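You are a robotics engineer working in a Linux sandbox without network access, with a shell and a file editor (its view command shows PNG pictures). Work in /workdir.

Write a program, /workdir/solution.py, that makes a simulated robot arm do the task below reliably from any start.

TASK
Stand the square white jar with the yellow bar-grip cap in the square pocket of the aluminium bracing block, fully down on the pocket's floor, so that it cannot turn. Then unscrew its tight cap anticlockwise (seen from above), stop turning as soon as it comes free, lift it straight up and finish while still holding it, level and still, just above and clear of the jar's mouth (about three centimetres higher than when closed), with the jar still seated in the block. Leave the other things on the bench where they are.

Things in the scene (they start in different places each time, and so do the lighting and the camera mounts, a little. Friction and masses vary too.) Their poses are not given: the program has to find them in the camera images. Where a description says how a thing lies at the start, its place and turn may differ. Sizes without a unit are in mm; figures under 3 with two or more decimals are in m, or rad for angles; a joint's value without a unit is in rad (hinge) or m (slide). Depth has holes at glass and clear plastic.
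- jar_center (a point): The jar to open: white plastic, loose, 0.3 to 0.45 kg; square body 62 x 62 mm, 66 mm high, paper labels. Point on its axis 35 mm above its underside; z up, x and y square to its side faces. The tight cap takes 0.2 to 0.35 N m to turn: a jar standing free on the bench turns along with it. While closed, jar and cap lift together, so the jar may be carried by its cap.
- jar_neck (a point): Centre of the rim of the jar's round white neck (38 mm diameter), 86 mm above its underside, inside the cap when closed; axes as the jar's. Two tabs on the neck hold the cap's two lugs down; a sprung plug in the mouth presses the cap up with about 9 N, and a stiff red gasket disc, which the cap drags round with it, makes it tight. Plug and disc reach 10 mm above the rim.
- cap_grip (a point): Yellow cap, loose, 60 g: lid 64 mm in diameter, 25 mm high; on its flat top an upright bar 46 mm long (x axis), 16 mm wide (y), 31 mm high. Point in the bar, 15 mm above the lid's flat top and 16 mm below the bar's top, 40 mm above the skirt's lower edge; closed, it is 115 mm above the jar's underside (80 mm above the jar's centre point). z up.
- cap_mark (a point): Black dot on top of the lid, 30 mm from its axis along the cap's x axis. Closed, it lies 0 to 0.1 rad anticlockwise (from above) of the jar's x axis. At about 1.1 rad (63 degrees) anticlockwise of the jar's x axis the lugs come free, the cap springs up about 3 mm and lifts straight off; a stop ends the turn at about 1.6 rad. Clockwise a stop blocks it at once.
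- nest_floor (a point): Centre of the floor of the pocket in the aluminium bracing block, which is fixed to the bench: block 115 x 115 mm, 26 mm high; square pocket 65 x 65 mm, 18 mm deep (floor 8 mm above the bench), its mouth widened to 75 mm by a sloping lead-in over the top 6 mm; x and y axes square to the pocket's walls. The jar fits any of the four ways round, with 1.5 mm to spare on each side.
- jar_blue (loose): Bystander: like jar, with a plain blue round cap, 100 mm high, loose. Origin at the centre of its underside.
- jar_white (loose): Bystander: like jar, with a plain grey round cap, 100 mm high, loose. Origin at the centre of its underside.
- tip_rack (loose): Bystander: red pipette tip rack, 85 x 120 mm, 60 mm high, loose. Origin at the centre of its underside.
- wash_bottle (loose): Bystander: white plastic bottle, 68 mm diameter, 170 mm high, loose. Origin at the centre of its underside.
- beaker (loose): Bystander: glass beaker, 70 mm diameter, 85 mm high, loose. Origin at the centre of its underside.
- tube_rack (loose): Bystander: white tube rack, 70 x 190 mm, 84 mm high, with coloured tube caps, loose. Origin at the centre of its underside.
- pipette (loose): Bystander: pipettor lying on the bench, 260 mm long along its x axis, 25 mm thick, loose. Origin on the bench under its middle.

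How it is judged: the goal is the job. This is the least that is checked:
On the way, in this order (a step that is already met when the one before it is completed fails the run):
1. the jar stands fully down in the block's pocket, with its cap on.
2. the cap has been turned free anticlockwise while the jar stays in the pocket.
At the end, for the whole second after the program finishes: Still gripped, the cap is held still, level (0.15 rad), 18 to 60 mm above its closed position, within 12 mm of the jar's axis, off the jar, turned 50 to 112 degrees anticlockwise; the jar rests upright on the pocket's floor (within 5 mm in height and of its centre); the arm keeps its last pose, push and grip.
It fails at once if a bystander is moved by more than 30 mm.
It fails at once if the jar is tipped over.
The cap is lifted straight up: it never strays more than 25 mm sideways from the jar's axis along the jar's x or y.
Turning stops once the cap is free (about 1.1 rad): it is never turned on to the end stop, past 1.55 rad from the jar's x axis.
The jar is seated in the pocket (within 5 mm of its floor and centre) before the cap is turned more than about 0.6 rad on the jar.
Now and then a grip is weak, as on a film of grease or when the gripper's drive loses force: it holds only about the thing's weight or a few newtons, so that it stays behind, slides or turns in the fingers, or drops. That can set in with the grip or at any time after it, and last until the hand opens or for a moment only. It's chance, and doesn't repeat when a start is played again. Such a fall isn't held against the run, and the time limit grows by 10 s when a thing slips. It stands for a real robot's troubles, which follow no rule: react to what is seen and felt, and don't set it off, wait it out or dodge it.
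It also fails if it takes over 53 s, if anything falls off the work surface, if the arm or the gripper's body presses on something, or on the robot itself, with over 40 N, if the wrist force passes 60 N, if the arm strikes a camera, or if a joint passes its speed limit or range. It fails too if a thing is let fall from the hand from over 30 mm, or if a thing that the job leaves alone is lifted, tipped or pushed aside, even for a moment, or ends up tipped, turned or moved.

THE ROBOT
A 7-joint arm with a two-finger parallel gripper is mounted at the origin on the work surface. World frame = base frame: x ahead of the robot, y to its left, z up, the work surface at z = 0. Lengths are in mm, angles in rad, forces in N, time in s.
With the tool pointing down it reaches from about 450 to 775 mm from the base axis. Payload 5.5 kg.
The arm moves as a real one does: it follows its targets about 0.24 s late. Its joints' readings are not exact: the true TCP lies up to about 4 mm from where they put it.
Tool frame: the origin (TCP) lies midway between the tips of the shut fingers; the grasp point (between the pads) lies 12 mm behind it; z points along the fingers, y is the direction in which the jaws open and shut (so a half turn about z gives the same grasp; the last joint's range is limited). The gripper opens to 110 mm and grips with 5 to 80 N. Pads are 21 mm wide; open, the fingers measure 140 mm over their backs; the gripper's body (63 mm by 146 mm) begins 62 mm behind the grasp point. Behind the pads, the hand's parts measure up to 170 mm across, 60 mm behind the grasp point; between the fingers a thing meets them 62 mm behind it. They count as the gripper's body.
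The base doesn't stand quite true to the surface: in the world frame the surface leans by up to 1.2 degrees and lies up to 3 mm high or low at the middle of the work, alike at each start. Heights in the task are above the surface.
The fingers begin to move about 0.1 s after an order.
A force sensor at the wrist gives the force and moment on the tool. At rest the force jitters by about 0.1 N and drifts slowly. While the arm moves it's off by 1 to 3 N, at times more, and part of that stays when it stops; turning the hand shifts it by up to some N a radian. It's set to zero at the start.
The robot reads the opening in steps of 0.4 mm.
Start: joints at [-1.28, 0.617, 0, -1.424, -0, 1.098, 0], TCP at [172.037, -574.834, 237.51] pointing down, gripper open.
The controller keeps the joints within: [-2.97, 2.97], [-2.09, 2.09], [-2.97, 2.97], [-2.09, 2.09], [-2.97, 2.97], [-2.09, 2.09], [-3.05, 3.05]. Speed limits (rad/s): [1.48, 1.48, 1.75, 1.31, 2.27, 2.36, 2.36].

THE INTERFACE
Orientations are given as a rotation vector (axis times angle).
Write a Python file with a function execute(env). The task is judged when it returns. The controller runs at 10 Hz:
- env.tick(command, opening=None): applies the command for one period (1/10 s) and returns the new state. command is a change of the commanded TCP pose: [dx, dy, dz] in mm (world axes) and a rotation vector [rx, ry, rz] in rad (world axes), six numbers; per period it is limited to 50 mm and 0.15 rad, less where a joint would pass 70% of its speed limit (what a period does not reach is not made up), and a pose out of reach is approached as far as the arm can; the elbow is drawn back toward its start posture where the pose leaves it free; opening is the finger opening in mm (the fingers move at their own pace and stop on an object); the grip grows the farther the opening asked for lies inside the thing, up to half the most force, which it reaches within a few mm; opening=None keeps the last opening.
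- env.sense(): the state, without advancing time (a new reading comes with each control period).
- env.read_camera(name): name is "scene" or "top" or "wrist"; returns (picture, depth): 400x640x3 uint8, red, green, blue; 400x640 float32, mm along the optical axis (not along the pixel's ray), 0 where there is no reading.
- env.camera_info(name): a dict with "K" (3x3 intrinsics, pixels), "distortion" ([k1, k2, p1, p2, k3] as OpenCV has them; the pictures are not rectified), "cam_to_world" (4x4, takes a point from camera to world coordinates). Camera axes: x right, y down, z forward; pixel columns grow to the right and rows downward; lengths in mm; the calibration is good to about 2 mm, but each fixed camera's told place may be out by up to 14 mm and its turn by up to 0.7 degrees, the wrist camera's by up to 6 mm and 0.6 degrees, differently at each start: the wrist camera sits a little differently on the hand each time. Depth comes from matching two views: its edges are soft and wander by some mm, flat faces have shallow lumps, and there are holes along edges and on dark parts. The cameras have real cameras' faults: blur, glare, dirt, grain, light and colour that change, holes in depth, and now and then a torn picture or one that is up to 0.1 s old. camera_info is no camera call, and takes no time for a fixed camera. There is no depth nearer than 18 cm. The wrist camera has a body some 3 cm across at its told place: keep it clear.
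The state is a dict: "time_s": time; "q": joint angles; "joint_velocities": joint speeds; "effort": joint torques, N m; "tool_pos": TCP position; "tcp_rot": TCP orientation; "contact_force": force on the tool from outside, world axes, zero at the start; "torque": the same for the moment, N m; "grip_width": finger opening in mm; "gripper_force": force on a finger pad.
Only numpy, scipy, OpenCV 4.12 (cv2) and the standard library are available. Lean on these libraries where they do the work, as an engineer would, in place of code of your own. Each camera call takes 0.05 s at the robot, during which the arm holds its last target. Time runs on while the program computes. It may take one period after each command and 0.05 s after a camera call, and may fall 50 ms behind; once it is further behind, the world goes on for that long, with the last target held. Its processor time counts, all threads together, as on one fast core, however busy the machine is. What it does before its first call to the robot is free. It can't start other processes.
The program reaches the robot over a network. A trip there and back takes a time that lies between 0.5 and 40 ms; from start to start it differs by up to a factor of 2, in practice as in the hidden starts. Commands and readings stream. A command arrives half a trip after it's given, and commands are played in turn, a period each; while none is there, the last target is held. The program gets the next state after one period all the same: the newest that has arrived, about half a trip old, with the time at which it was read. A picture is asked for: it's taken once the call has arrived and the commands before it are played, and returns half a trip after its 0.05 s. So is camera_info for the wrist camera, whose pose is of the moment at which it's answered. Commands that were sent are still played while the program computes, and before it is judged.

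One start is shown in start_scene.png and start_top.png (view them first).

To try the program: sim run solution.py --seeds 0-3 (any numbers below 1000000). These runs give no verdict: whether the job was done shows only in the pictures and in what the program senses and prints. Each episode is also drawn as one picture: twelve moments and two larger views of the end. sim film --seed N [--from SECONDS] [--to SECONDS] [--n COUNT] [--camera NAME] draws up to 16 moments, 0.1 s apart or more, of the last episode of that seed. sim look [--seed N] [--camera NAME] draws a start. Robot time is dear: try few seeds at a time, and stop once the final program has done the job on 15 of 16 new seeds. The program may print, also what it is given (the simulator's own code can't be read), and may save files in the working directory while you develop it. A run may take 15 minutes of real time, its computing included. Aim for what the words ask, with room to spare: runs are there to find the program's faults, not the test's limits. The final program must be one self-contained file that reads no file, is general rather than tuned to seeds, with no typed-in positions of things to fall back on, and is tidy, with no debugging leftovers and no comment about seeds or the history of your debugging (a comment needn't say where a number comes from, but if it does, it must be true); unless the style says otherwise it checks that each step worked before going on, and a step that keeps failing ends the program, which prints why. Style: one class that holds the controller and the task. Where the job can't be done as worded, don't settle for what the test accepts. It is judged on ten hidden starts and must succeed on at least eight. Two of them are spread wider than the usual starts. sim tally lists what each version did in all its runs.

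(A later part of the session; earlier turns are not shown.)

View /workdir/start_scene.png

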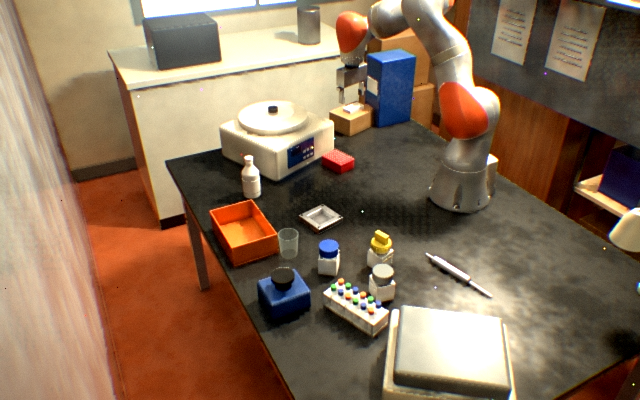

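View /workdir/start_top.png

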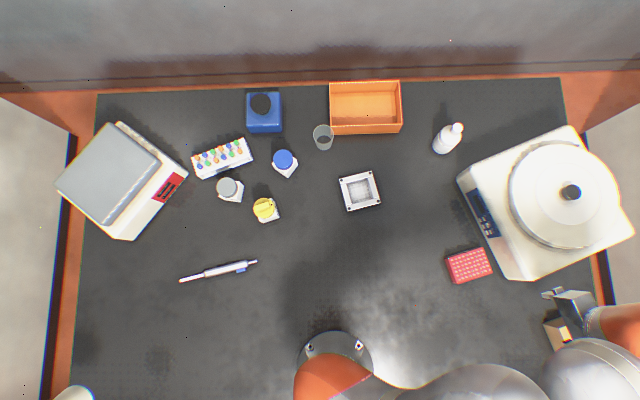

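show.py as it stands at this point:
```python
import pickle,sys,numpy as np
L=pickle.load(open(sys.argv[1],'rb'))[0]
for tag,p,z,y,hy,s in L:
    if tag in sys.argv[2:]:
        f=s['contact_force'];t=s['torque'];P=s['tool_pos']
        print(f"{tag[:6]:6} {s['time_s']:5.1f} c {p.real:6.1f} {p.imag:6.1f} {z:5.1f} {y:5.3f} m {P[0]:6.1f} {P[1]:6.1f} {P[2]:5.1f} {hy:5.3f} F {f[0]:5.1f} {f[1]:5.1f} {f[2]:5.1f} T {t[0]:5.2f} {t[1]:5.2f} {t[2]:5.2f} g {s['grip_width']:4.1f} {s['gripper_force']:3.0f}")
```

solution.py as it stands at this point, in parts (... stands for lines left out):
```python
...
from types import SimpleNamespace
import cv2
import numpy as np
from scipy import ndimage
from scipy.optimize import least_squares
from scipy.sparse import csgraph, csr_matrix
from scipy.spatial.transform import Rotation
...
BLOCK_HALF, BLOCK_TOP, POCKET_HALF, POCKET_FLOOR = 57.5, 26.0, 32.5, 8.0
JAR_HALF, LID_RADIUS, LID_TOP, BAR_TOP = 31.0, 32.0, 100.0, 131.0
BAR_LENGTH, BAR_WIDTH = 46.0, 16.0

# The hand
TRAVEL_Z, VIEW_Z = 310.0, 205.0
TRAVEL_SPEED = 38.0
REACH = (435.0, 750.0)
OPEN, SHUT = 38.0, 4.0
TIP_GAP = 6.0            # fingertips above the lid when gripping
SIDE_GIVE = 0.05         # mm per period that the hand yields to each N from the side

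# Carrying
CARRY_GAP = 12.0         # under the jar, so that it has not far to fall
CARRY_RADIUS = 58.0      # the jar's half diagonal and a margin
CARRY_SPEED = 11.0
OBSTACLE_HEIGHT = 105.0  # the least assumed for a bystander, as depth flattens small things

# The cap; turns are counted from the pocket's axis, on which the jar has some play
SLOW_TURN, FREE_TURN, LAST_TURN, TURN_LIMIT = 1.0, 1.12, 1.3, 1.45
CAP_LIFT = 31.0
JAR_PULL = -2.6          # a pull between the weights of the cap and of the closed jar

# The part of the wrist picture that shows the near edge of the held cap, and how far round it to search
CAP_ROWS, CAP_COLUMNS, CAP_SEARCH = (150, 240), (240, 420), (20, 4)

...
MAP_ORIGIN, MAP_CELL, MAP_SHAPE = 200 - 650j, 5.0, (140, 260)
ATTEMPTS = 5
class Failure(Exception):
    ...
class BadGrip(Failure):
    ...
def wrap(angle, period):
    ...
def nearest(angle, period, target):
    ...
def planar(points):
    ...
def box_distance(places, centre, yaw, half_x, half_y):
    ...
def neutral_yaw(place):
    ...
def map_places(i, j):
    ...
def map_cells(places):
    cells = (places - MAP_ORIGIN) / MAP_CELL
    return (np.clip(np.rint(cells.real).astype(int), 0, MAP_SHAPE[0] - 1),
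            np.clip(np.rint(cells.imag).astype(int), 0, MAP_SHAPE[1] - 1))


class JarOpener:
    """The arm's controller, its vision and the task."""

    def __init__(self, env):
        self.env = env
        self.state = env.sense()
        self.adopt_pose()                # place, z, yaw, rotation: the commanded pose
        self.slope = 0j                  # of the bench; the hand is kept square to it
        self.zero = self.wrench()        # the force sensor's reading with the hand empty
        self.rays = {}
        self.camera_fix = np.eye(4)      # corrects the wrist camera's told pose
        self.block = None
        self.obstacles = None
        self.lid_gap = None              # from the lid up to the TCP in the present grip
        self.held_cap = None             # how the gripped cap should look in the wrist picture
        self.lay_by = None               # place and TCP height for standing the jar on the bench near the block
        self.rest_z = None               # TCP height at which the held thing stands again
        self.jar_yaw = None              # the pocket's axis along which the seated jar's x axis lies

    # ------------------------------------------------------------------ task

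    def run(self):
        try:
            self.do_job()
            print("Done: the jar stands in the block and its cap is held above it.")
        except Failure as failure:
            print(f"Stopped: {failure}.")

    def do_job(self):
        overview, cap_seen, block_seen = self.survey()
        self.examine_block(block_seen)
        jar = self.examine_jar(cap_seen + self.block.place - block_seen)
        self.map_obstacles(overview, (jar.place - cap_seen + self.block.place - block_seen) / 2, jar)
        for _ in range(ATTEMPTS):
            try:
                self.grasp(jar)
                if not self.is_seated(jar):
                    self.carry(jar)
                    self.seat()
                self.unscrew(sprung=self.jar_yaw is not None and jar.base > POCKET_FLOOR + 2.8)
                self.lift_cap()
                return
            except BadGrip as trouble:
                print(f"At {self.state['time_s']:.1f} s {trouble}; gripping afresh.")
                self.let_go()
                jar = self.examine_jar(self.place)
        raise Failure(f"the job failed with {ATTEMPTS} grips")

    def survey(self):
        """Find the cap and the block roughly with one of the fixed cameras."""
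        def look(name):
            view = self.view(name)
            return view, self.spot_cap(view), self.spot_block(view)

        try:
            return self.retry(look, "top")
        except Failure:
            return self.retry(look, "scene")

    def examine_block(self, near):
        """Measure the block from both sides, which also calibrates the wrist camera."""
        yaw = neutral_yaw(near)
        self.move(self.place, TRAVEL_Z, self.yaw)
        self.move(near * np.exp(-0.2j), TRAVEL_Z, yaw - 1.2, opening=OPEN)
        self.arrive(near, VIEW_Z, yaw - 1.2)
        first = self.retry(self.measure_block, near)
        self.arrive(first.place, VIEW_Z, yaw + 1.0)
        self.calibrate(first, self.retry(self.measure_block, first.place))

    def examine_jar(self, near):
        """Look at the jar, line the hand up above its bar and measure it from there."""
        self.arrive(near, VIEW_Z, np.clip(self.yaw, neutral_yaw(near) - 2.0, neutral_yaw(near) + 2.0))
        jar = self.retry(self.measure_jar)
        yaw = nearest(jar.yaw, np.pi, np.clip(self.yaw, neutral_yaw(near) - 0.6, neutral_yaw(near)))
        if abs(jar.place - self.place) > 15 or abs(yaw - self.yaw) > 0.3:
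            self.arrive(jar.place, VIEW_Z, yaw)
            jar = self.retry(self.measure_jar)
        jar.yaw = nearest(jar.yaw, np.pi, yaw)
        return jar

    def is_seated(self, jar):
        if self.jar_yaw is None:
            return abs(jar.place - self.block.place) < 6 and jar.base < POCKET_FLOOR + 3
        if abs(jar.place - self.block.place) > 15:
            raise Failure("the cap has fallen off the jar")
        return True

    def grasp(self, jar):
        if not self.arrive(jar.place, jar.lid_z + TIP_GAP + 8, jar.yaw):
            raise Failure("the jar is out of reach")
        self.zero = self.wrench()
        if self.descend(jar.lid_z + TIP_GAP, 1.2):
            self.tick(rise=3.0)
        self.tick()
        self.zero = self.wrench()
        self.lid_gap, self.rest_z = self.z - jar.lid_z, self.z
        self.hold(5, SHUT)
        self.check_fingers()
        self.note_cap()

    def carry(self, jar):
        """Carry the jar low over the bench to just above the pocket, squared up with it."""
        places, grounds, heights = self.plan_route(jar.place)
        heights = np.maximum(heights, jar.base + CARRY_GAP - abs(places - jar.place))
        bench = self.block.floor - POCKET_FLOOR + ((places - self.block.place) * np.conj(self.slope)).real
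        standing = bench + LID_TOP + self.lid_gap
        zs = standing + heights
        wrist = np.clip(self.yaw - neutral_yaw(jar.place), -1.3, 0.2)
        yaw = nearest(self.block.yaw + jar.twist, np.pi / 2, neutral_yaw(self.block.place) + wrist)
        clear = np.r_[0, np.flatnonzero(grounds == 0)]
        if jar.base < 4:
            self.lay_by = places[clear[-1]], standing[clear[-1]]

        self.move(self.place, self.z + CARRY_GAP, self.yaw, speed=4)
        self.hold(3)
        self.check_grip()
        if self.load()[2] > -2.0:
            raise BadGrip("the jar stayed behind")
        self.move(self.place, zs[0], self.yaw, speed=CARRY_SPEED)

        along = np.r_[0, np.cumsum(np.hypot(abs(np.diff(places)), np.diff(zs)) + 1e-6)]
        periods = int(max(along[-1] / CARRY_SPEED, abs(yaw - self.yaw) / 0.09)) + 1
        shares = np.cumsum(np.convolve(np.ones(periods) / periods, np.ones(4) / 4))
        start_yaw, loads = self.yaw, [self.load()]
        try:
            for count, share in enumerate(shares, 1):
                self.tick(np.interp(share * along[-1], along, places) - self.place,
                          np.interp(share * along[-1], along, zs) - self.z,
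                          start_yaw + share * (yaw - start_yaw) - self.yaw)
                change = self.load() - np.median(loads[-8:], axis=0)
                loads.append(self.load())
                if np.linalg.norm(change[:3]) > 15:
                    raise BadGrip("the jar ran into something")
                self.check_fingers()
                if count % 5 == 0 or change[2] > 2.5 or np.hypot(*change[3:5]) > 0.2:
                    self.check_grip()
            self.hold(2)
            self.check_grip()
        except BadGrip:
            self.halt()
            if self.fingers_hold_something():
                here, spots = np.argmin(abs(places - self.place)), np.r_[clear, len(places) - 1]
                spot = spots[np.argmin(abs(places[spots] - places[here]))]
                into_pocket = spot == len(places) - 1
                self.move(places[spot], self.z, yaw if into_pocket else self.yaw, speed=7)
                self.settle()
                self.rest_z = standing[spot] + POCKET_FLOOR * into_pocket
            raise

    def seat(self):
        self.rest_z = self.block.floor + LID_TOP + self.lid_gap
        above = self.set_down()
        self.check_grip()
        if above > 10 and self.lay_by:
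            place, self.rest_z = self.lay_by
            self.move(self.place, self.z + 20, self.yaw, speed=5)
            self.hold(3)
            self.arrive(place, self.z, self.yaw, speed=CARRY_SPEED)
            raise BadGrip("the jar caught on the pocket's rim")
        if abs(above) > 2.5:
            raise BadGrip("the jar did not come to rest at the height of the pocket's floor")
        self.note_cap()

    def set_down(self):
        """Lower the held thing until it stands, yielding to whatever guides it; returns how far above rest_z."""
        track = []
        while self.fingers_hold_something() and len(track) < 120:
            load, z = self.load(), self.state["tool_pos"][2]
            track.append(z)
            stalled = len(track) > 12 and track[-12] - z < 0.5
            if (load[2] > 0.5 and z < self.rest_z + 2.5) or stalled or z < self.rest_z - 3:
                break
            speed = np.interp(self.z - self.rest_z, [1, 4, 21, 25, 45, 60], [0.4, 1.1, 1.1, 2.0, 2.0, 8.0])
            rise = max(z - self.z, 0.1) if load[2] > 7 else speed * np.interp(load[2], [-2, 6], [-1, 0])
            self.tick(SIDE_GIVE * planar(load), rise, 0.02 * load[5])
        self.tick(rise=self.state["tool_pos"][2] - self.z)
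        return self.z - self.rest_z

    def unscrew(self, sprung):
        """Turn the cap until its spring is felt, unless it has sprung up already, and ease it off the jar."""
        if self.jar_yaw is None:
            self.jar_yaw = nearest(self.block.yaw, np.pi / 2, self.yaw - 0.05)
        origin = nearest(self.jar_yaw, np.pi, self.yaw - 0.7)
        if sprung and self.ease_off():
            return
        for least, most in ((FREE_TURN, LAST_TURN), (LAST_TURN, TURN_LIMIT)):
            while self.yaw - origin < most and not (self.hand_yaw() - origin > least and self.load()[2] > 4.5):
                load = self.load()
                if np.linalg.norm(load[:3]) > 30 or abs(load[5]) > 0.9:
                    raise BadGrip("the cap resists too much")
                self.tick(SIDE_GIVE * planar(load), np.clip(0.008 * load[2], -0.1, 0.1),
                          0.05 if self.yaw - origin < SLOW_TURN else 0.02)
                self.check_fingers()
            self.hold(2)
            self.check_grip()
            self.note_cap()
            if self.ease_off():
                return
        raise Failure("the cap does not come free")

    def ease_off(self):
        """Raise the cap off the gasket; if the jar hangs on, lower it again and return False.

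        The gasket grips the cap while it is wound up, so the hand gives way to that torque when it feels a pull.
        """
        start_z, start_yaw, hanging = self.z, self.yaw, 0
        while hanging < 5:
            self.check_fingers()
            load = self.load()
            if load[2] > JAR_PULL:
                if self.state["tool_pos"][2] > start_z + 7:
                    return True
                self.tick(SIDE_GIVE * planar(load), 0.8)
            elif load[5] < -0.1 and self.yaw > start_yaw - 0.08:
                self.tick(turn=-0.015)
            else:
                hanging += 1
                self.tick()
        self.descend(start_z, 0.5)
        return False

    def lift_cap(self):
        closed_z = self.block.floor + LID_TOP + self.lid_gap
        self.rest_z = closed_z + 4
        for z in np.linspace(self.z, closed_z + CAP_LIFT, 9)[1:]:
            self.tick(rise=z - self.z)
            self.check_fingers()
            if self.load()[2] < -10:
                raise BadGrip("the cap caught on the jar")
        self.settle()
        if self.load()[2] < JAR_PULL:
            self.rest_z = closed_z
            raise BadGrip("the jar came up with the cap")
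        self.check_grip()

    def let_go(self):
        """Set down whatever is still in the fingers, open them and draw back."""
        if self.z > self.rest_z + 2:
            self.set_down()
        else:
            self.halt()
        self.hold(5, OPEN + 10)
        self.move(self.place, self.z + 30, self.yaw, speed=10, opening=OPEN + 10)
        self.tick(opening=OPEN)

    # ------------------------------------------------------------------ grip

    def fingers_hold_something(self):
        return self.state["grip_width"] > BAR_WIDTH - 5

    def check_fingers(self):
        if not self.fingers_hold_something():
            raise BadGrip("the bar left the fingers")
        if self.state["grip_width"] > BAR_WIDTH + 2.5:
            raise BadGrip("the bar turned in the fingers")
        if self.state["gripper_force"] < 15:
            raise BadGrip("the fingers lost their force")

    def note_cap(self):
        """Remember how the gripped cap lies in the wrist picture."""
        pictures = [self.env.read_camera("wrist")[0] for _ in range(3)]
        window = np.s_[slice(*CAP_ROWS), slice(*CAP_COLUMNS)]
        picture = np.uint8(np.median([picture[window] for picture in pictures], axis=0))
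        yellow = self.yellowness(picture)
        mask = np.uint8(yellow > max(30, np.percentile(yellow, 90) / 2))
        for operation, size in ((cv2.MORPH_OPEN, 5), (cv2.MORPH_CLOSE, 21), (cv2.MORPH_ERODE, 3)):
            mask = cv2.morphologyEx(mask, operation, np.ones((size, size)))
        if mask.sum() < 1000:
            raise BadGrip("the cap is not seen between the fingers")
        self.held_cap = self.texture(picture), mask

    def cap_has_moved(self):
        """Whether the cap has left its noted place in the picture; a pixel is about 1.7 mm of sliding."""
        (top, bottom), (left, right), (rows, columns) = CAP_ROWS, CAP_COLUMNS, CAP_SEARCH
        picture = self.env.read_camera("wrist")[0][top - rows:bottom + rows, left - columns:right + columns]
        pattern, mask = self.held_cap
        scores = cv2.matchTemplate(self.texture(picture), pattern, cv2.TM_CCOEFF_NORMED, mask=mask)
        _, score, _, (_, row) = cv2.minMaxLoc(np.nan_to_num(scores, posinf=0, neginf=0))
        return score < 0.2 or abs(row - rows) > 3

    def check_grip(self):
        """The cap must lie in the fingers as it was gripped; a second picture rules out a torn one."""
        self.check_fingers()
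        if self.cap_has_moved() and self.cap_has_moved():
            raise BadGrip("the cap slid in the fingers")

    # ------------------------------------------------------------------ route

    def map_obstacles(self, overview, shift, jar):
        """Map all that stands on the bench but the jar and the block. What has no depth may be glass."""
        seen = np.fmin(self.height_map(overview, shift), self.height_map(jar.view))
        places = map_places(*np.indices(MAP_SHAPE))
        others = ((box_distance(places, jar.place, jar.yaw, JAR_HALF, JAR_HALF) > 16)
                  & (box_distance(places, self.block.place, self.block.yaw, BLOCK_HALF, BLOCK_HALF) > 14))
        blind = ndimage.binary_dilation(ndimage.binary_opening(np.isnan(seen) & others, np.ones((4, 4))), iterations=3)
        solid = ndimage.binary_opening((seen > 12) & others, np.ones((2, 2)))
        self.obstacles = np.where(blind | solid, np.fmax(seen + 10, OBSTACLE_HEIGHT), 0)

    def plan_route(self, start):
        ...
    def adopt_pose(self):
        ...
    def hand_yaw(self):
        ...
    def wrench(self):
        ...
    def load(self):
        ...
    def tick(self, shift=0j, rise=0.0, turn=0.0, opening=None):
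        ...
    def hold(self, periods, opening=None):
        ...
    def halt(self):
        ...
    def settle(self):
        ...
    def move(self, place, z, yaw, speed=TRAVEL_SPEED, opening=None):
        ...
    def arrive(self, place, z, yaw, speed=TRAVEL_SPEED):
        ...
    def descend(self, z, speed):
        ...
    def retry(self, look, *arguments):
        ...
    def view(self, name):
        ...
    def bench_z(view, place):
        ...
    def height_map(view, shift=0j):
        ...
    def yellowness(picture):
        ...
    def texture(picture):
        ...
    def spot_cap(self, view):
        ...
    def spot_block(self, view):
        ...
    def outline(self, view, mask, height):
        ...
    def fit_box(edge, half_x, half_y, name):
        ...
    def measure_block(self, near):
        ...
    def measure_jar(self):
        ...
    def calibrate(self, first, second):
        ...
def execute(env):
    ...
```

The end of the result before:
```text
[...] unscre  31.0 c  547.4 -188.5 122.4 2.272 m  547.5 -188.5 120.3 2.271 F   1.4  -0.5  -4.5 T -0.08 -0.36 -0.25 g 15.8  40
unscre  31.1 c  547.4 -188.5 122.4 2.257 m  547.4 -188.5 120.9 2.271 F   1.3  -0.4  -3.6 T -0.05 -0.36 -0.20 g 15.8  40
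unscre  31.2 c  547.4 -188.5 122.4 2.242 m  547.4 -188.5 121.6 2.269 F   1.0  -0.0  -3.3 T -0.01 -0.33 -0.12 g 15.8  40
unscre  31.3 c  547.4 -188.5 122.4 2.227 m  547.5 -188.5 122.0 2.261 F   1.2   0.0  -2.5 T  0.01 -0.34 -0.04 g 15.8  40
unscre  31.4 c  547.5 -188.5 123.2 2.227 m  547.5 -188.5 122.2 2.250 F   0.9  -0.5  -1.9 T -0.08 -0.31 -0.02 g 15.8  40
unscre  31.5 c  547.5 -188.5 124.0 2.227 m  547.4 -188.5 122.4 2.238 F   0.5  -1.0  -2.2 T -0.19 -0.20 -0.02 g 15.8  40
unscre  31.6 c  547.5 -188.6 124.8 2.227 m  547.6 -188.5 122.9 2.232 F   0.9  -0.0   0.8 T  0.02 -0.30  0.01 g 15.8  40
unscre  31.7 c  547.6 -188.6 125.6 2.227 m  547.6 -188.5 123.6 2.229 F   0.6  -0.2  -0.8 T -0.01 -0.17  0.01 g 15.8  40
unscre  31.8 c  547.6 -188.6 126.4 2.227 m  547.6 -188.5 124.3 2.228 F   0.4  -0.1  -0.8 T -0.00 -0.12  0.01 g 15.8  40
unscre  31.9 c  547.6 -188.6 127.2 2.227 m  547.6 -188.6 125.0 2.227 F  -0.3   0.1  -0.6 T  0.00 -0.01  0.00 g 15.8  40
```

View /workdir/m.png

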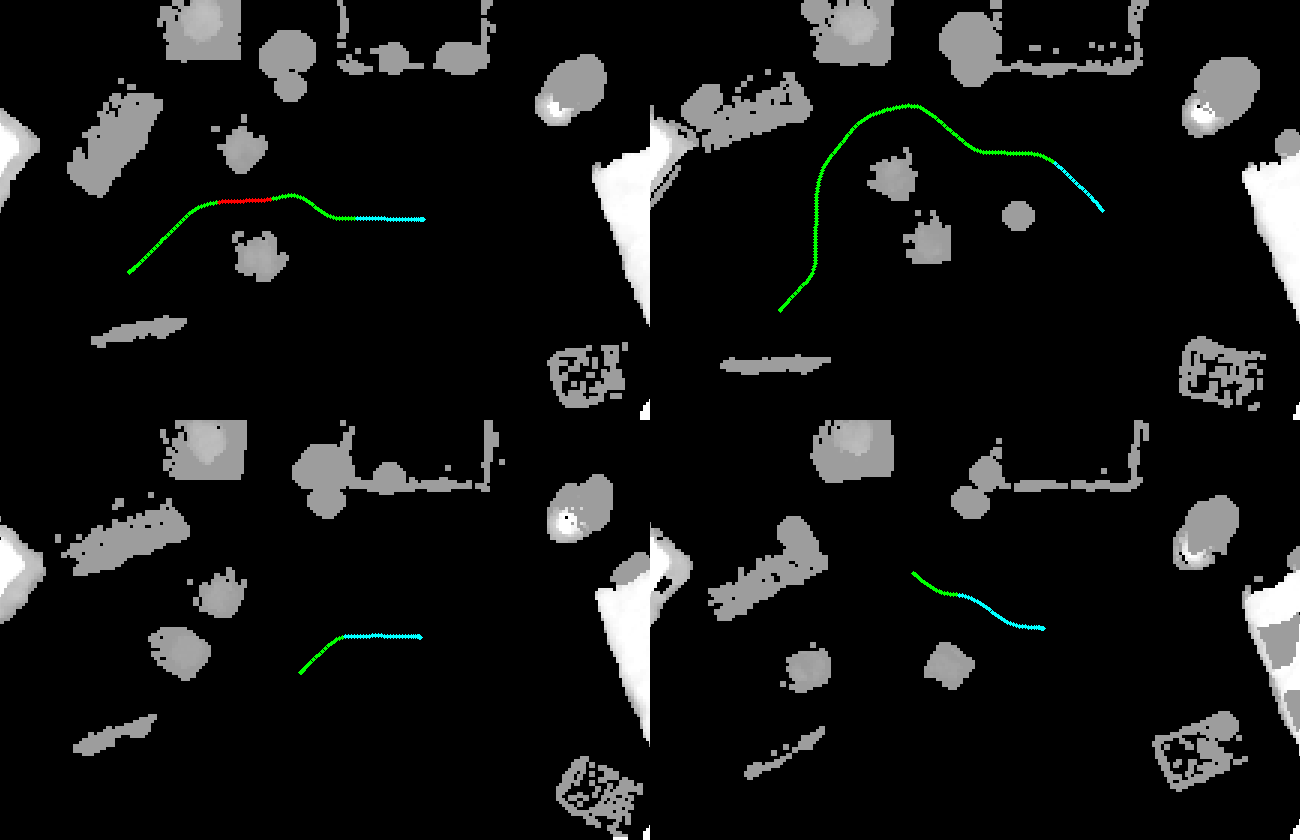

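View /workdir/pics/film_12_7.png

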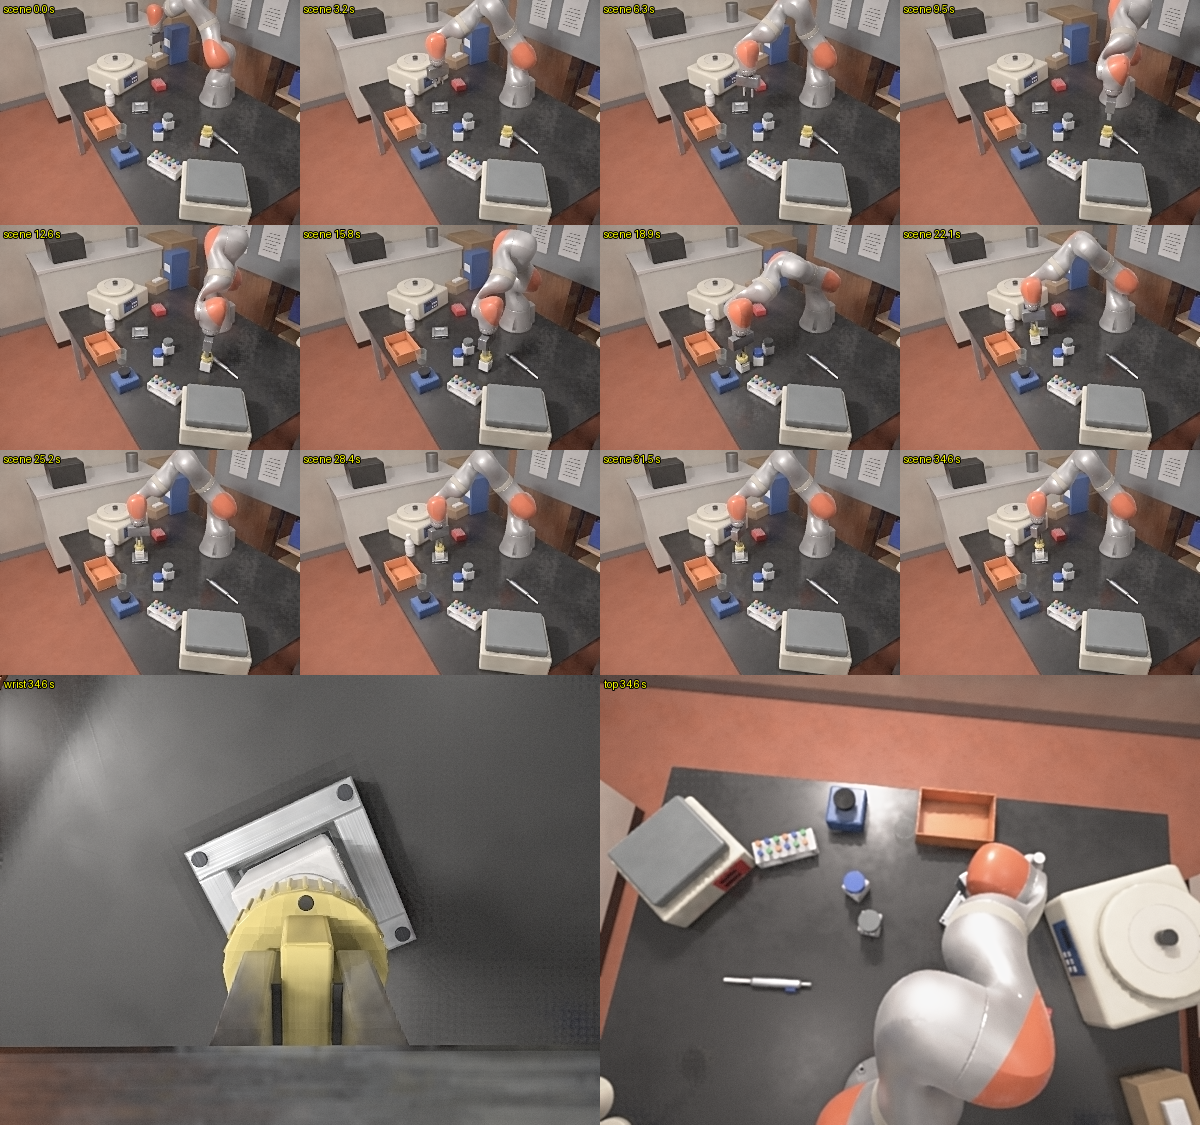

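```bash
cd /workdir; cat > ed.py <<'E'
s=open('solution.py').read()
def rep(a,b):
    global s
    assert s.count(a)==1,(s.count(a),a);s=s.replace(a,b)
def between(a,b,new):
    global s
    i=s.index(a);j=s.index(b,i);s=s[:i]+new+s[j:]
rep("1.0, 1.12, 1.3, 1.45","1.0, 1.15, 1.3, 1.45")
rep("CARRY_RADIUS = 58.0","CARRY_RADIUS = 56.0")
rep('["gripper_force"] < 15','["gripper_force"] < 28')
rep("            self.hold(2)\n            self.check_grip()\n        except","            self.arrive(places[-1], zs[-1], yaw, speed=CARRY_SPEED)\n            self.check_grip()\n        except")
rep("self.held_cap = self.texture(picture), mask","self.held_cap = [self.texture(picture)], mask")
between("        pattern, mask = self.held_cap","    def check_grip(",'''        texture, (patterns, mask) = self.texture(picture), self.held_cap
        scores = [cv2.matchTemplate(texture, pattern, cv2.TM_CCOEFF_NORMED, mask=mask) for pattern in patterns[-2:]]
        _, score, _, (_, row) = cv2.minMaxLoc(np.nan_to_num(np.max(scores, axis=0), posinf=0, neginf=0))
        if row == rows and 0.4 < score < 0.7:  # same place, other light
            patterns.append(texture[rows:-rows, columns:-columns])
        return score < 0.2 or abs(row - rows) > 3

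''')
rep("        self.obstacles = None\n","        self.maps = []                   # heights over the bench, one map for each look\n        self.obstacles = None\n")
rep("""        self.map_obstacles(overview, (jar.place - cap_seen + self.block.place - block_seen) / 2, jar)
""","""        self.maps.append(self.height_map(overview, (jar.place - cap_seen + self.block.place - block_seen) / 2))
        self.maps.append(self.height_map(jar.view))
        self.map_obstacles(jar)
""")
rep("""        self.calibrate(first, self.retry(self.measure_block, first.place))
""","""        second = self.retry(self.measure_block, first.place)
        self.calibrate(first, second)
        self.maps += [self.height_map(look.view, self.block.place - look.place) for look in (first, second)]
""")
rep("def map_obstacles(self, overview, shift, jar):","def map_obstacles(self, jar):")
rep("np.fmin(self.height_map(overview, shift), self.height_map(jar.view))","np.fmin.reduce(self.maps)")
open('solution.py','w').write(s)
E
python3 ed.py
cat > inj.py <<'E'

_tick=Dbg.tick
def _t(s,shift=0j,rise=0.,turn=0.,opening=None):
    if not hasattr(s,'cnt'):s.cnt={};s.done=0;s.left=0
    s.cnt[s.tag]=s.cnt.get(s.tag,0)+1
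    if s.left:
        s.left-=1
        if s.left==0 and opening is None: opening=SHUT
    if s.done<len(PLAN) and s.tag==PLAN[s.done][0] and PLAN[s.done][1](s):
        opening,s.left=PLAN[s.done][2:];s.done+=1;print('  INJECT',s.tag,round(s.state['time_s'],1))
    _tick(s,shift,rise,turn,opening)
Dbg.tick=_t
E
t(){ (cat solution.py dbg.py inj.py; echo "PLAN=$2") > run.py; sim run run.py --seeds $1; }
t 10 "[('carry',lambda s:s.cnt['carry']==16,17.5,2),('lift_cap',lambda s:s.cnt['lift_cap']==7,18,3)]"
t 11 "[('carry',lambda s:abs(s.place-s.block.place)<35,17.5,2),('unscrew',lambda s:s.cnt['unscrew']==14,24,3)]"
```

```text
seed 10: ran (49.33 s)
  peaks (forces smoothed over 0.04 s; joint_speed as a share of its limit): {'wrist_N': 10.08, 'joint_speed': 0.54}
  printed:
    examine_block 0.0-5.3 515.6-272.1j fix [ 2.4 -2.  -0.6] slope 0.0097+0.0070j
    grasp 9.7-12.6 426.2+341.2j base 0.7 twist 0.055 gap 6.0 F [0.5 0.6 0.4]
      INJECT carry 14.5
    carry 12.6-15.5 maxh 38 Fz -5.1
    At 15.5 s the fingers lost their force; gripping afresh.
    grasp 19.0-21.9 466.0+303.0j base 0.7 twist 0.069 gap 6.0 F [ 0.1 -0.1  1.3]
    carry 21.9-30.5 maxh 38 Fz -4.6
    seat 30.5-33.4 off 0.1+0.0j dz 0.9 maxF [1.4 2.4 8.4]
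    unscrew 33.4-38.4 turn 1.194 off 0.0+0.5j Fz -0.5 maxF [2.2 3.  7.2 0.6 0.6 0.4] minFz -2.8 maxturn 1.209
      INJECT lift_cap 39.0
    lift_cap 38.4-39.2 Fz -0.0 min -1.2 shift 0 minscore 62 last (0, 65)
    At 39.2 s the fingers lost their force; gripping afresh.
    grasp 42.3-45.2 515.8-271.0j base 11.5 twist 0.015 gap 6.0 F [ 1.  -0.5 -0.5]
    unscrew 45.2-46.6 turn 1.144 off 0.5+1.0j Fz -0.9 maxF [1.  0.7 1.4 0.2 0.2 0. ] minFz -1.4 maxturn 1.145
    lift_cap 46.6-47.9 Fz -0.6 min -1.0 shift 0 minscore 62 last (0, 97)
    Done: the jar stands in the block and its cap is held above it.
    /workdir/data/r51560.pkl
seed 10 drawn, picture: /workdir/pics/film_13_10.png
1 run
seed 11: ran (22.06 s)
  peaks (forces smoothed over 0.04 s; joint_speed as a share of its limit): {'wrist_N': 17.72, 'joint_speed': 0.54}
  printed:
    examine_block 0.0-5.2 431.6-213.3j fix [-1.1 -3.2 -1.1] slope 0.0090+0.0062j
    grasp 8.0-10.9 496.5+80.0j base 0.9 twist 0.025 gap 6.0 F [-0.2  0.1  0.7]
      INJECT carry 15.2
    carry 10.9-16.6 maxh 38 Fz -3.9
    At 16.6 s the fingers lost their force; gripping afresh.
      look failed the yellow cap is not in sight on an upright jar
      look failed the yellow cap is not in sight on an upright jar
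      look failed the yellow cap is not in sight on an upright jar
      look failed the yellow cap is not in sight on an upright jar
    Stopped: the yellow cap is not in sight on an upright jar.
    /workdir/data/r43160.pkl
seed 11 drawn, picture: /workdir/pics/film_14_11.png
1 run
```

```bash
cd /workdir; python3 show.py data/r43160.pkl carry let_go | tail -48; sim film --seed 11 --from 15.1 --to 19.6 --n 16 --camera wrist; python3 show.py data/r51560.pkl carry let_go | sed -n 14,50p
```

```text
carry   14.2 c  430.1  -97.1 122.6 3.463 m  432.1  -72.3 116.0 3.534 F  -0.7  -0.4  -4.9 T  0.00 -0.01 -0.00 g 15.8  40
carry   14.3 c  430.0 -103.3 131.7 3.435 m  430.7  -89.2 119.4 3.487 F  -0.4  -0.4  -4.7 T -0.07 -0.02 -0.01 g 15.8  40
carry   14.4 c  430.0 -109.4 140.9 3.407 m  430.3  -94.8 122.9 3.468 F  -0.5   0.5  -4.9 T  0.01  0.00 -0.01 g 15.8  40
carry   14.5 c  430.0 -119.9 141.7 3.378 m  430.2 -100.4 129.0 3.445 F   0.1  -1.0  -4.0 T  0.04  0.00  0.00 g 15.8  40
carry   14.6 c  430.0 -130.9 141.7 3.350 m  430.2 -107.2 135.1 3.420 F   0.5   1.1  -3.3 T  0.06 -0.01 -0.01 g 15.8  40
carry   14.7 c  430.0 -141.9 141.6 3.322 m  430.2 -115.8 138.6 3.393 F  -0.7   1.7  -3.9 T  0.04 -0.00 -0.01 g 15.8  40
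carry   14.9 c  430.0 -152.9 141.5 3.293 m  430.1 -132.9 140.9 3.346 F   0.5  -0.5  -3.2 T -0.06 -0.01 -0.02 g 15.8  40
carry   15.0 c  430.0 -163.9 141.5 3.265 m  430.1 -140.0 141.3 3.327 F  -0.0   0.6  -3.8 T  0.06 -0.01 -0.00 g 15.8  40
carry   15.1 c  430.0 -174.9 141.4 3.237 m  430.1 -148.7 141.4 3.304 F  -0.1   0.3  -3.2 T  0.04 -0.01 -0.01 g 15.8  40
carry   15.2 c  430.1 -185.9 141.3 3.208 m  430.1 -158.6 141.4 3.278 F  -0.7   0.5  -4.3 T  0.02 -0.01 -0.00 g 15.8  40
carry   15.3 c  430.3 -196.9 141.3 3.180 m  430.2 -169.1 141.3 3.251 F  -0.0   0.2  -5.0 T  0.02 -0.01 -0.00 g 15.8  40
carry   15.5 c  430.7 -205.1 141.2 3.159 m  430.4 -187.6 141.3 3.204 F  -0.5  -1.2  -1.8 T -0.05 -0.00  0.00 g 17.3   1
carry   15.6 c  430.4 -187.6 141.3 3.204 m  430.4 -194.2 141.2 3.187 F  -0.0   0.1  -1.4 T -0.00  0.02 -0.00 g 17.7   1
carry   15.7 c  430.8 -193.9 141.3 3.187 m  430.5 -196.4 141.3 3.181 F  -0.4  -2.9   2.5 T -0.41  0.05 -0.03 g 16.2  39
carry   15.8 c  431.2 -200.4 141.3 3.171 m  430.7 -194.1 141.5 3.187 F  -0.9  -1.7   7.2 T -0.51  0.20 -0.01 g 16.2  39
carry   15.9 c  431.4 -206.8 141.3 3.154 m  430.8 -195.1 141.5 3.185 F  -1.5  -1.5   3.6 T -0.40  0.34  0.01 g 16.2  39
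carry   16.0 c  431.6 -213.3 141.3 3.138 m  431.0 -198.8 141.3 3.175 F   0.4   0.4  -3.9 T  0.01  0.01 -0.00 g 16.2  39
carry   16.1 c  431.6 -213.3 141.3 3.138 m  431.2 -204.0 141.3 3.161 F   0.4   0.3  -4.1 T -0.01 -0.02 -0.00 g 16.2  39
carry   16.2 c  431.6 -213.3 141.3 3.138 m  431.4 -208.8 141.3 3.149 F   0.2  -0.9  -3.5 T -0.08 -0.01 -0.01 g 16.2  39
carry   16.3 c  431.6 -213.3 141.3 3.138 m  431.5 -211.2 141.2 3.143 F   0.2  -0.5  -3.7 T -0.05 -0.01 -0.01 g 16.2  39
carry   16.4 c  431.6 -213.3 141.3 3.138 m  431.5 -212.4 141.2 3.140 F   0.0   0.1  -3.9 T -0.02 -0.01 -0.00 g 16.2  39
carry   16.5 c  431.6 -213.3 141.3 3.138 m  431.5 -212.9 141.2 3.138 F  -0.2  -0.2  -3.8 T -0.02 -0.01 -0.01 g 16.2  39
carry   16.6 c  431.6 -213.3 141.3 3.138 m  431.5 -213.1 141.2 3.138 F  -0.1  -0.1  -3.9 T -0.02 -0.01 -0.01 g 16.2  39
let_go  16.7 c  431.6 -213.3 139.3 3.137 m  431.5 -213.2 141.2 3.138 F  -0.1   0.1  -3.8 T -0.02 -0.02 -0.00 g 16.2  39
let_go  16.8 c  431.6 -213.3 137.3 3.137 m  431.5 -213.3 140.8 3.138 F  -0.3  -0.0  -3.9 T -0.02 -0.02 -0.01 g 16.2  39
let_go  16.9 c  431.6 -213.3 135.3 3.137 m  431.6 -213.4 139.7 3.137 F   0.5  -2.2   5.0 T -0.52 -0.06 -0.01 g 16.2  39
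let_go  17.0 c  431.6 -213.4 135.1 3.137 m  431.8 -213.7 138.4 3.137 F  -0.6  -4.7   9.1 T -0.92  0.16 -0.00 g 16.2  39
let_go  17.1 c  431.6 -213.6 138.4 3.137 m  431.9 -213.8 137.0 3.137 F  -1.4  -5.2  12.3 T -1.14  0.23 -0.00 g 16.2  39
let_go  17.2 c  431.5 -213.9 138.5 3.137 m  431.9 -214.1 136.9 3.137 F  -1.4  -5.8  11.2 T -1.08  0.29  0.01 g 16.2  39
let_go  17.3 c  431.4 -214.2 138.6 3.137 m  431.8 -214.0 137.7 3.137 F  -1.0  -4.7   9.4 T -0.92  0.19  0.00 g 16.2  39
let_go  17.4 c  431.4 -214.4 138.7 3.137 m  431.8 -214.2 138.3 3.137 F  -0.7  -4.3   8.7 T -0.84  0.15  0.01 g 16.2  39
let_go  17.5 c  431.4 -214.6 138.8 3.137 m  431.7 -214.5 138.6 3.137 F  -0.5  -4.2   7.9 T -0.81  0.09  0.00 g 16.2  39
let_go  17.6 c  431.3 -214.9 138.9 3.137 m  431.7 -214.7 138.8 3.137 F  -0.1  -4.1   7.5 T -0.78  0.05  0.00 g 16.2  39
let_go  17.7 c  431.3 -215.1 139.0 3.138 m  431.6 -214.9 138.9 3.137 F   0.1  -3.4   5.9 T -0.60 -0.00  0.01 g 16.2  39
let_go  17.8 c  431.3 -215.2 139.0 3.138 m  431.5 -215.0 139.0 3.137 F   0.6  -2.3   4.1 T -0.38 -0.06  0.00 g 16.5  39
let_go  17.9 c  431.4 -215.3 138.5 3.138 m  431.5 -215.1 139.0 3.137 F   0.6  -1.5   2.6 T -0.21 -0.09 -0.00 g 16.5  39
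let_go  18.0 c  431.4 -215.4 137.6 3.138 m  431.5 -215.3 139.0 3.137 F   0.7  -1.9   3.0 T -0.21 -0.12 -0.00 g 16.5  39
let_go  18.1 c  431.4 -215.5 136.9 3.138 m  431.6 -215.5 138.7 3.137 F   0.2  -3.2   6.0 T -0.52 -0.08 -0.00 g 16.5  39
let_go  18.2 c  431.4 -215.5 138.7 3.138 m  431.7 -215.7 138.2 3.137 F   0.2  -4.3   7.8 T -0.81 -0.05  0.01 g 16.2  39
let_go  18.3 c  431.4 -215.5 138.7 3.138 m  431.7 -215.8 138.1 3.137 F   0.1  -4.2   7.5 T -0.80 -0.04  0.00 g 16.2  39
let_go  18.4 c  431.4 -215.5 138.7 3.138 m  431.5 -215.6 138.2 3.137 F  -0.3  -0.4  -0.5 T  0.01  0.04 -0.00 g 33.5   0
let_go  18.5 c  431.4 -215.5 138.7 3.138 m  431.4 -215.6 138.4 3.137 F  -0.2  -1.0  -1.1 T -0.13 -0.00 -0.00 g 46.2   0
let_go  18.6 c  431.4 -215.5 138.7 3.138 m  431.4 -215.6 138.6 3.137 F  -0.1  -0.9  -1.0 T -0.12 -0.00  0.00 g 47.8   0
let_go  18.7 c  431.4 -215.5 138.7 3.138 m  431.4 -215.6 138.6 3.137 F  -0.0  -0.8  -1.2 T -0.12 -0.01  0.00 g 48.1   0
let_go  18.8 c  431.4 -215.5 148.7 3.138 m  431.4 -215.6 138.7 3.137 F  -0.0  -0.9  -1.6 T -0.12 -0.01  0.00 g 48.1   0
let_go  18.9 c  431.4 -215.5 158.7 3.138 m  431.4 -215.5 140.7 3.137 F   0.3  -0.7  -1.7 T -0.13  0.00 -0.00 g 48.1   0
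let_go  19.0 c  431.4 -215.5 168.7 3.138 m  431.4 -215.5 146.5 3.137 F  -0.6  -0.7  -1.7 T -0.13 -0.00  0.00 g 48.1   0
let_go  19.1 c  431.4 -215.5 168.7 3.138 m  431.5 -215.5 154.6 3.138 F  -1.2   0.3   0.1 T  0.01  0.00 -0.01 g 48.1   0
picture: /workdir/pics/part_0_11.png
carry   14.4 c  467.2  297.8 119.4 5.000 m  450.6  314.5 119.2 5.074 F  -1.6   0.7  -5.0 T  0.05  0.04 -0.00 g 15.8  40
carry   14.5 c  474.9  290.1 119.4 4.966 m  456.6  308.5 119.2 5.047 F  -0.4   0.2  -5.6 T  0.03  0.03  0.00 g 15.8  40
carry   14.6 c  482.7  282.3 119.4 4.932 m  463.5  301.5 119.2 5.016 F   0.4   0.1  -5.1 T  0.02  0.01  0.00 g 15.8  40
carry   14.7 c  490.4  274.6 119.4 4.897 m  471.0  294.2 119.3 4.984 F   1.9   3.1  -0.2 T  0.38 -0.30 -0.00 g 17.3   1
carry   14.8 c  471.0  294.2 119.3 4.984 m  478.5  286.7 119.4 4.950 F  -2.2   0.3  -1.1 T  0.11  0.26 -0.00 g 17.3   1
carry   14.9 c  470.0  295.0 119.3 4.984 m  480.9  284.3 119.3 4.941 F   2.2  -1.8  -5.3 T -0.18 -0.09 -0.01 g 15.8  39
carry   15.0 c  470.0  295.0 119.3 4.984 m  476.3  288.7 119.2 4.959 F  -0.4   0.7  -5.2 T  0.05  0.02 -0.00 g 15.8  39
carry   15.1 c  470.0  295.0 119.3 4.984 m  472.9  292.0 119.2 4.972 F   0.4   0.5  -4.7 T  0.03  0.04 -0.01 g 15.8  39
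carry   15.2 c  470.0  295.0 119.3 4.984 m  471.2  293.7 119.2 4.978 F  -0.3   0.5  -4.9 T -0.01  0.01 -0.00 g 15.8  39
carry   15.3 c  470.0  295.0 119.3 4.984 m  470.5  294.4 119.2 4.981 F  -0.3   0.3  -5.2 T -0.02 -0.00 -0.01 g 15.8  39
carry   15.4 c  470.0  295.0 119.3 4.984 m  470.1  294.7 119.2 4.983 F   0.0   0.1  -4.9 T -0.02 -0.00  0.00 g 15.8  39
carry   15.5 c  470.0  295.0 119.3 4.984 m  470.0  294.8 119.2 4.983 F  -0.0   0.0  -5.1 T -0.04 -0.01 -0.00 g 15.8  39
let_go  15.6 c  470.0  295.0 118.2 4.983 m  469.9  294.9 119.2 4.983 F  -0.0  -0.1  -5.0 T -0.03 -0.01 -0.00 g 15.8  39
let_go  15.7 c  470.0  295.0 117.1 4.983 m  469.9  294.9 119.0 4.983 F  -1.3   0.1  -0.9 T  0.01  0.18  0.00 g 15.8  39
let_go  15.8 c  469.9  295.0 116.2 4.983 m  469.9  295.0 118.6 4.984 F  -3.4  -1.1   8.2 T -0.16  0.76  0.00 g 15.8  39
let_go  15.9 c  469.8  294.9 118.6 4.984 m  469.9  295.0 117.8 4.984 F  -3.8  -1.2   9.1 T -0.18  0.82  0.01 g 15.8  39
let_go  16.0 c  469.6  294.9 118.7 4.984 m  469.8  295.0 117.5 4.984 F  -4.0  -1.3   9.1 T -0.18  0.81  0.01 g 15.8  39
let_go  16.1 c  469.4  294.8 118.8 4.984 m  469.7  295.0 118.1 4.984 F  -3.5  -1.3   8.5 T -0.19  0.75  0.00 g 15.8  39
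let_go  16.2 c  469.2  294.8 118.9 4.984 m  469.6  294.9 118.5 4.984 F  -3.4  -1.2   7.7 T -0.17  0.70  0.00 g 15.8  39
let_go  16.3 c  469.0  294.7 119.0 4.984 m  469.4  294.9 118.7 4.984 F  -1.7  -0.0   2.9 T -0.03  0.28 -0.00 g 15.8  39
let_go  16.4 c  468.9  294.7 118.5 4.984 m  469.3  294.8 118.8 4.984 F  -0.1  -0.0  -1.4 T -0.06 -0.11 -0.01 g 15.8  39
let_go  16.5 c  468.9  294.7 117.5 4.984 m  469.1  294.7 118.7 4.984 F   0.4  -0.0  -1.9 T -0.07 -0.21 -0.01 g 15.8  39
let_go  16.6 c  469.0  294.7 116.4 4.984 m  469.0  294.8 118.5 4.984 F  -1.5   0.4   3.8 T  0.07  0.23 -0.01 g 15.8  39
let_go  16.7 c  468.9  294.7 116.1 4.984 m  469.0  294.8 118.0 4.984 F  -2.5  -0.9   9.1 T -0.14  0.47  0.00 g 15.8  39
let_go  16.8 c  468.8  294.7 118.0 4.984 m  469.0  294.8 117.3 4.984 F  -2.2  -0.7   9.6 T -0.16  0.44  0.01 g 15.8  39
let_go  16.9 c  468.7  294.6 118.1 4.984 m  468.9  294.7 117.2 4.984 F  -2.0  -1.2   9.4 T -0.16  0.35 -0.00 g 15.8  39
let_go  17.0 c  468.6  294.6 118.2 4.984 m  468.9  294.7 117.6 4.984 F  -1.3  -1.3   8.8 T -0.16  0.26 -0.00 g 15.8  39
let_go  17.1 c  468.6  294.6 117.6 4.984 m  468.8  294.7 118.0 4.984 F  -0.6  -0.9   8.4 T -0.12  0.10 -0.00 g 15.8  39
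let_go  17.2 c  468.6  294.6 117.6 4.984 m  468.8  294.7 118.1 4.984 F  -0.3  -0.7   8.3 T -0.10 -0.01 -0.01 g 15.8  39
let_go  17.3 c  468.6  294.6 117.6 4.984 m  468.6  294.6 117.8 4.984 F  -0.4  -0.0  -0.1 T -0.00  0.00  0.01 g 33.1   0
let_go  17.4 c  468.6  294.6 117.6 4.984 m  468.6  294.6 117.7 4.984 F  -0.2  -0.2  -0.1 T  0.00 -0.00  0.00 g 46.2   0
let_go  17.5 c  468.6  294.6 117.6 4.984 m  468.5  294.6 117.7 4.984 F  -0.0  -0.3  -0.1 T -0.00 -0.00  0.00 g 47.8   0
let_go  17.6 c  468.6  294.6 117.6 4.984 m  468.6  294.6 117.7 4.984 F  -0.2  -0.3   0.1 T -0.01 -0.01  0.00 g 48.1   0
let_go  17.7 c  468.6  294.6 127.6 4.984 m  468.5  294.6 117.7 4.984 F  -0.2  -0.1  -0.4 T -0.00 -0.01 -0.00 g 48.1   0
let_go  17.8 c  468.6  294.6 137.6 4.984 m  468.5  294.5 119.6 4.984 F  -0.2   0.1  -1.0 T -0.00 -0.00 -0.00 g 48.1   0
let_go  17.9 c  468.6  294.6 147.6 4.984 m  468.5  294.6 125.5 4.984 F   0.5  -0.7  -0.9 T -0.00 -0.01  0.00 g 48.1   0
let_go  18.0 c  468.6  294.6 147.6 4.984 m  468.6  294.6 133.5 4.984 F   0.8  -0.4   0.3 T -0.01 -0.00  0.00 g 48.1   0
```

View /workdir/pics/part_0_11.png

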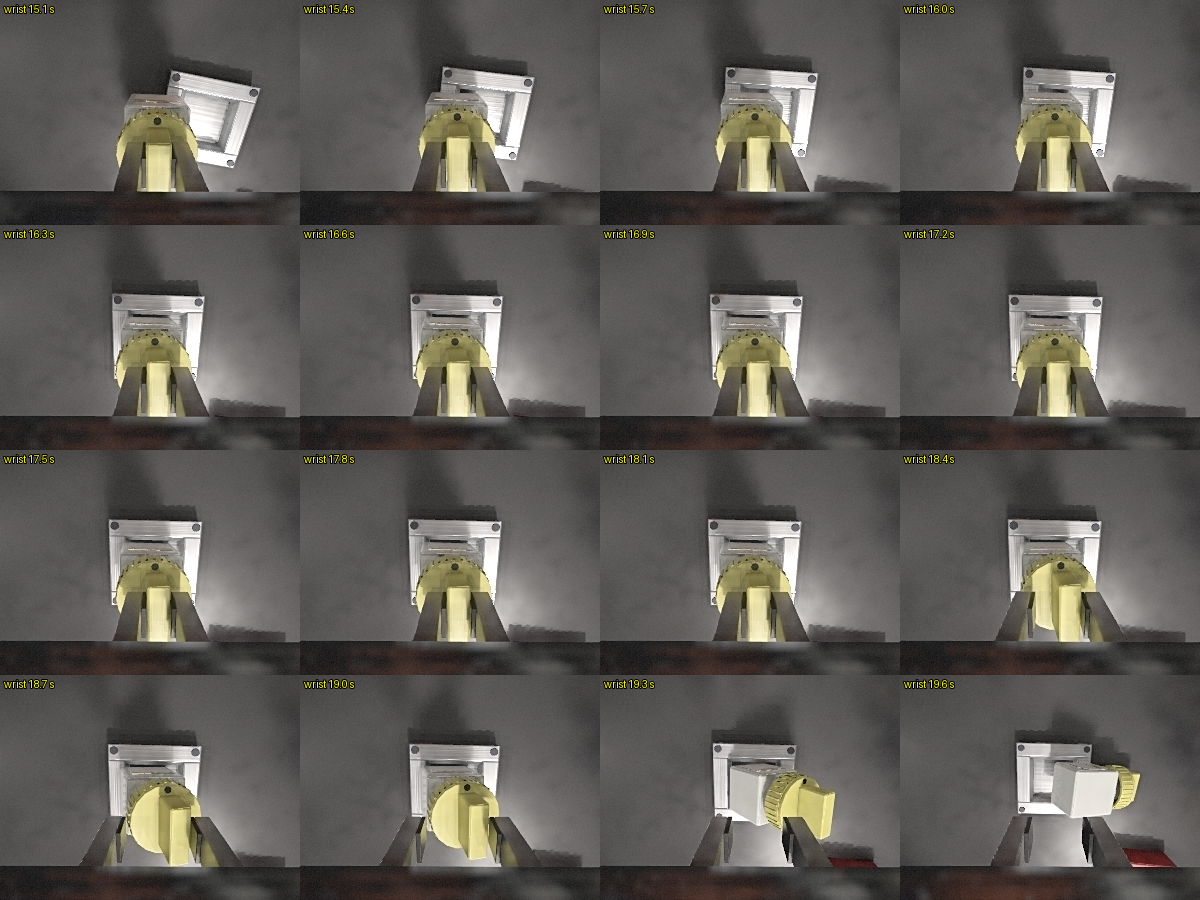

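```bash
cd /workdir; cat > ed.py <<'E'
s=open('solution.py').read()
def rep(a,b):
    global s
    assert s.count(a)==1,(s.count(a),a);s=s.replace(a,b)
def between(a,b,new):
    global s
    i=s.index(a);j=s.index(b,i);s=s[:i]+new+s[j:]
between("        track = []\n","    def unscrew(",'''        track = []  # where the hand has been while pressing
        for _ in range(120):
            load, position = self.load(), self.state["tool_pos"]
            above = position[2] - self.rest_z
            if load[2] > 0.5 or track:
                track.append(position)
            stalled = len(track) > 10 and np.linalg.norm(position - track[-10]) < 1.0
            if (load[2] > 0.5 and above < 2.5) or stalled or above < -3 or not self.fingers_hold_something():
                break
            speed = np.interp(self.z - self.rest_z, [1, 4, 21, 25, 45, 60], [0.4, 1.1, 1.1, 2.0, 2.0, 8.0])
            rise = min(speed, 0.7) * np.interp(load[2], [-2, 5, 12], [-1, 0, 0.3]) if track else -speed
            if load[2] > 3:
                rise = max(rise, position[2] - self.z - 0.7)
            self.tick(SIDE_GIVE * planar(load), rise, 0.02 * load[5])
        self.tick(rise=self.state["tool_pos"][2] - self.z)
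        return self.z - self.rest_z

''')
between("    def let_go(","    # ------------------------------------------------------------------ grip",'''    def let_go(self):
        """Set down whatever is still in the fingers, steady it while it settles, then open and draw back."""
        if self.z < self.rest_z + 2:
            self.halt()
        elif self.set_down() > 2.5 and self.fingers_hold_something():
            self.hold(3, LOOSE)
            self.descend(self.rest_z, 2.0)
        self.hold(4, OPEN)
        self.move(self.place, self.z + 30, self.yaw, speed=10)

''')
rep("OPEN, SHUT = 38.0, 4.0","OPEN, LOOSE, SHUT = 40.0, 20.0, 4.0")
rep("SIDE_GIVE = 0.05 ","SIDE_GIVE = 0.06 ")
open('solution.py','w').write(s)
E
python3 ed.py
t(){ (cat solution.py dbg.py inj.py; echo "PLAN=$2"; echo "$3") > run.py; sim run run.py --seeds $1; }
t 11 "[('carry',lambda s:abs(s.place-s.block.place)<35,17.5,2),('unscrew',lambda s:s.cnt['unscrew']==14,24,3)]"
t 12 "[('unscrew',lambda s:s.cnt['unscrew']==30,17.5,3)]" "
_c=Dbg.carry
def c(s,j):
    s.block.place+=(4.5+3.5j)*np.exp(1j*s.block.yaw);j.twist+=0.06;_c(s,j);s.block.place-=(4.5+3.5j)*np.exp(1j*s.block.yaw)
Dbg.carry=c"
```

```text
seed 11: ran (33.26 s)
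  peaks (forces smoothed over 0.04 s; joint_speed as a share of its limit): {'wrist_N': 10.43, 'joint_speed': 0.54}
  printed:
    examine_block 0.0-5.2 431.6-213.3j fix [-1.1 -3.2 -1.2] slope 0.0090+0.0062j
    grasp 8.0-10.9 496.5+80.1j base 0.9 twist 0.028 gap 6.0 F [-0.2  0.1  0.7]
      INJECT carry 15.2
    carry 10.9-16.6 maxh 38 Fz -3.9
    At 16.6 s the fingers lost their force; gripping afresh.
      look failed the bar does not stand over the middle of the lid
      look failed the bar does not stand over the middle of the lid
      look failed the bar does not stand over the middle of the lid
      look failed the bar does not stand over the middle of the lid
    Stopped: the bar does not stand over the middle of the lid.
    /workdir/data/r43162.pkl
seed 11 drawn, picture: /workdir/pics/film_15_11.png
1 run
seed 12: ran (46.36 s)
  peaks (forces smoothed over 0.04 s; joint_speed as a share of its limit): {'wrist_N': 7.66, 'joint_speed': 0.55}
  printed:
    examine_block 0.0-5.3 537.0-268.9j fix [-1.2  3.6  0.8] slope 0.0097+0.0071j
    grasp 9.3-12.2 659.7+213.5j base -0.1 twist 0.049 gap 6.0 F [0.3 0.3 0.3]
    carry 12.2-19.9 maxh 38 Fz -4.3
    seat 19.9-23.7 off 1.8+2.3j dz 0.1 maxF [3.  3.1 6.6]
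      INJECT unscrew 26.9
    unscrew 23.7-27.4 turn 1.208 off -1.1+2.6j Fz -0.2 maxF [3.9 2.5 6.  0.7 0.8 0.4] minFz -1.0 maxturn 1.208
    At 27.4 s the fingers lost their force; gripping afresh.
    grasp 32.8-35.6 535.8-269.0j base 11.3 twist 0.015 gap 6.0 F [-0.3 -0.2  0.6]
    unscrew 35.6-36.8 turn 1.135 off -1.2-0.1j Fz -0.3 maxF [0.4 0.5 1.6 0.1 0.1 0. ] minFz -1.6 maxturn 1.135
    At 36.8 s the fingers lost their force; gripping afresh.
    grasp 39.5-42.3 535.4-267.9j base 11.7 twist 0.015 gap 6.0 F [-0.4  0.  -0. ]
    unscrew 42.3-43.7 turn 1.123 off -1.8+1.0j Fz -0.8 maxF [0.5 0.4 1.3 0.1 0.1 0. ] minFz -1.3 maxturn 1.123
    lift_cap 43.7-45.0 Fz -0.9 min -1.4 shift 0 minscore 55 last (0, 86)
    Done: the jar stands in the block and its cap is held above it.
    /workdir/data/r53700.pkl
seed 12 drawn, picture: /workdir/pics/film_16_12.png
1 run
```

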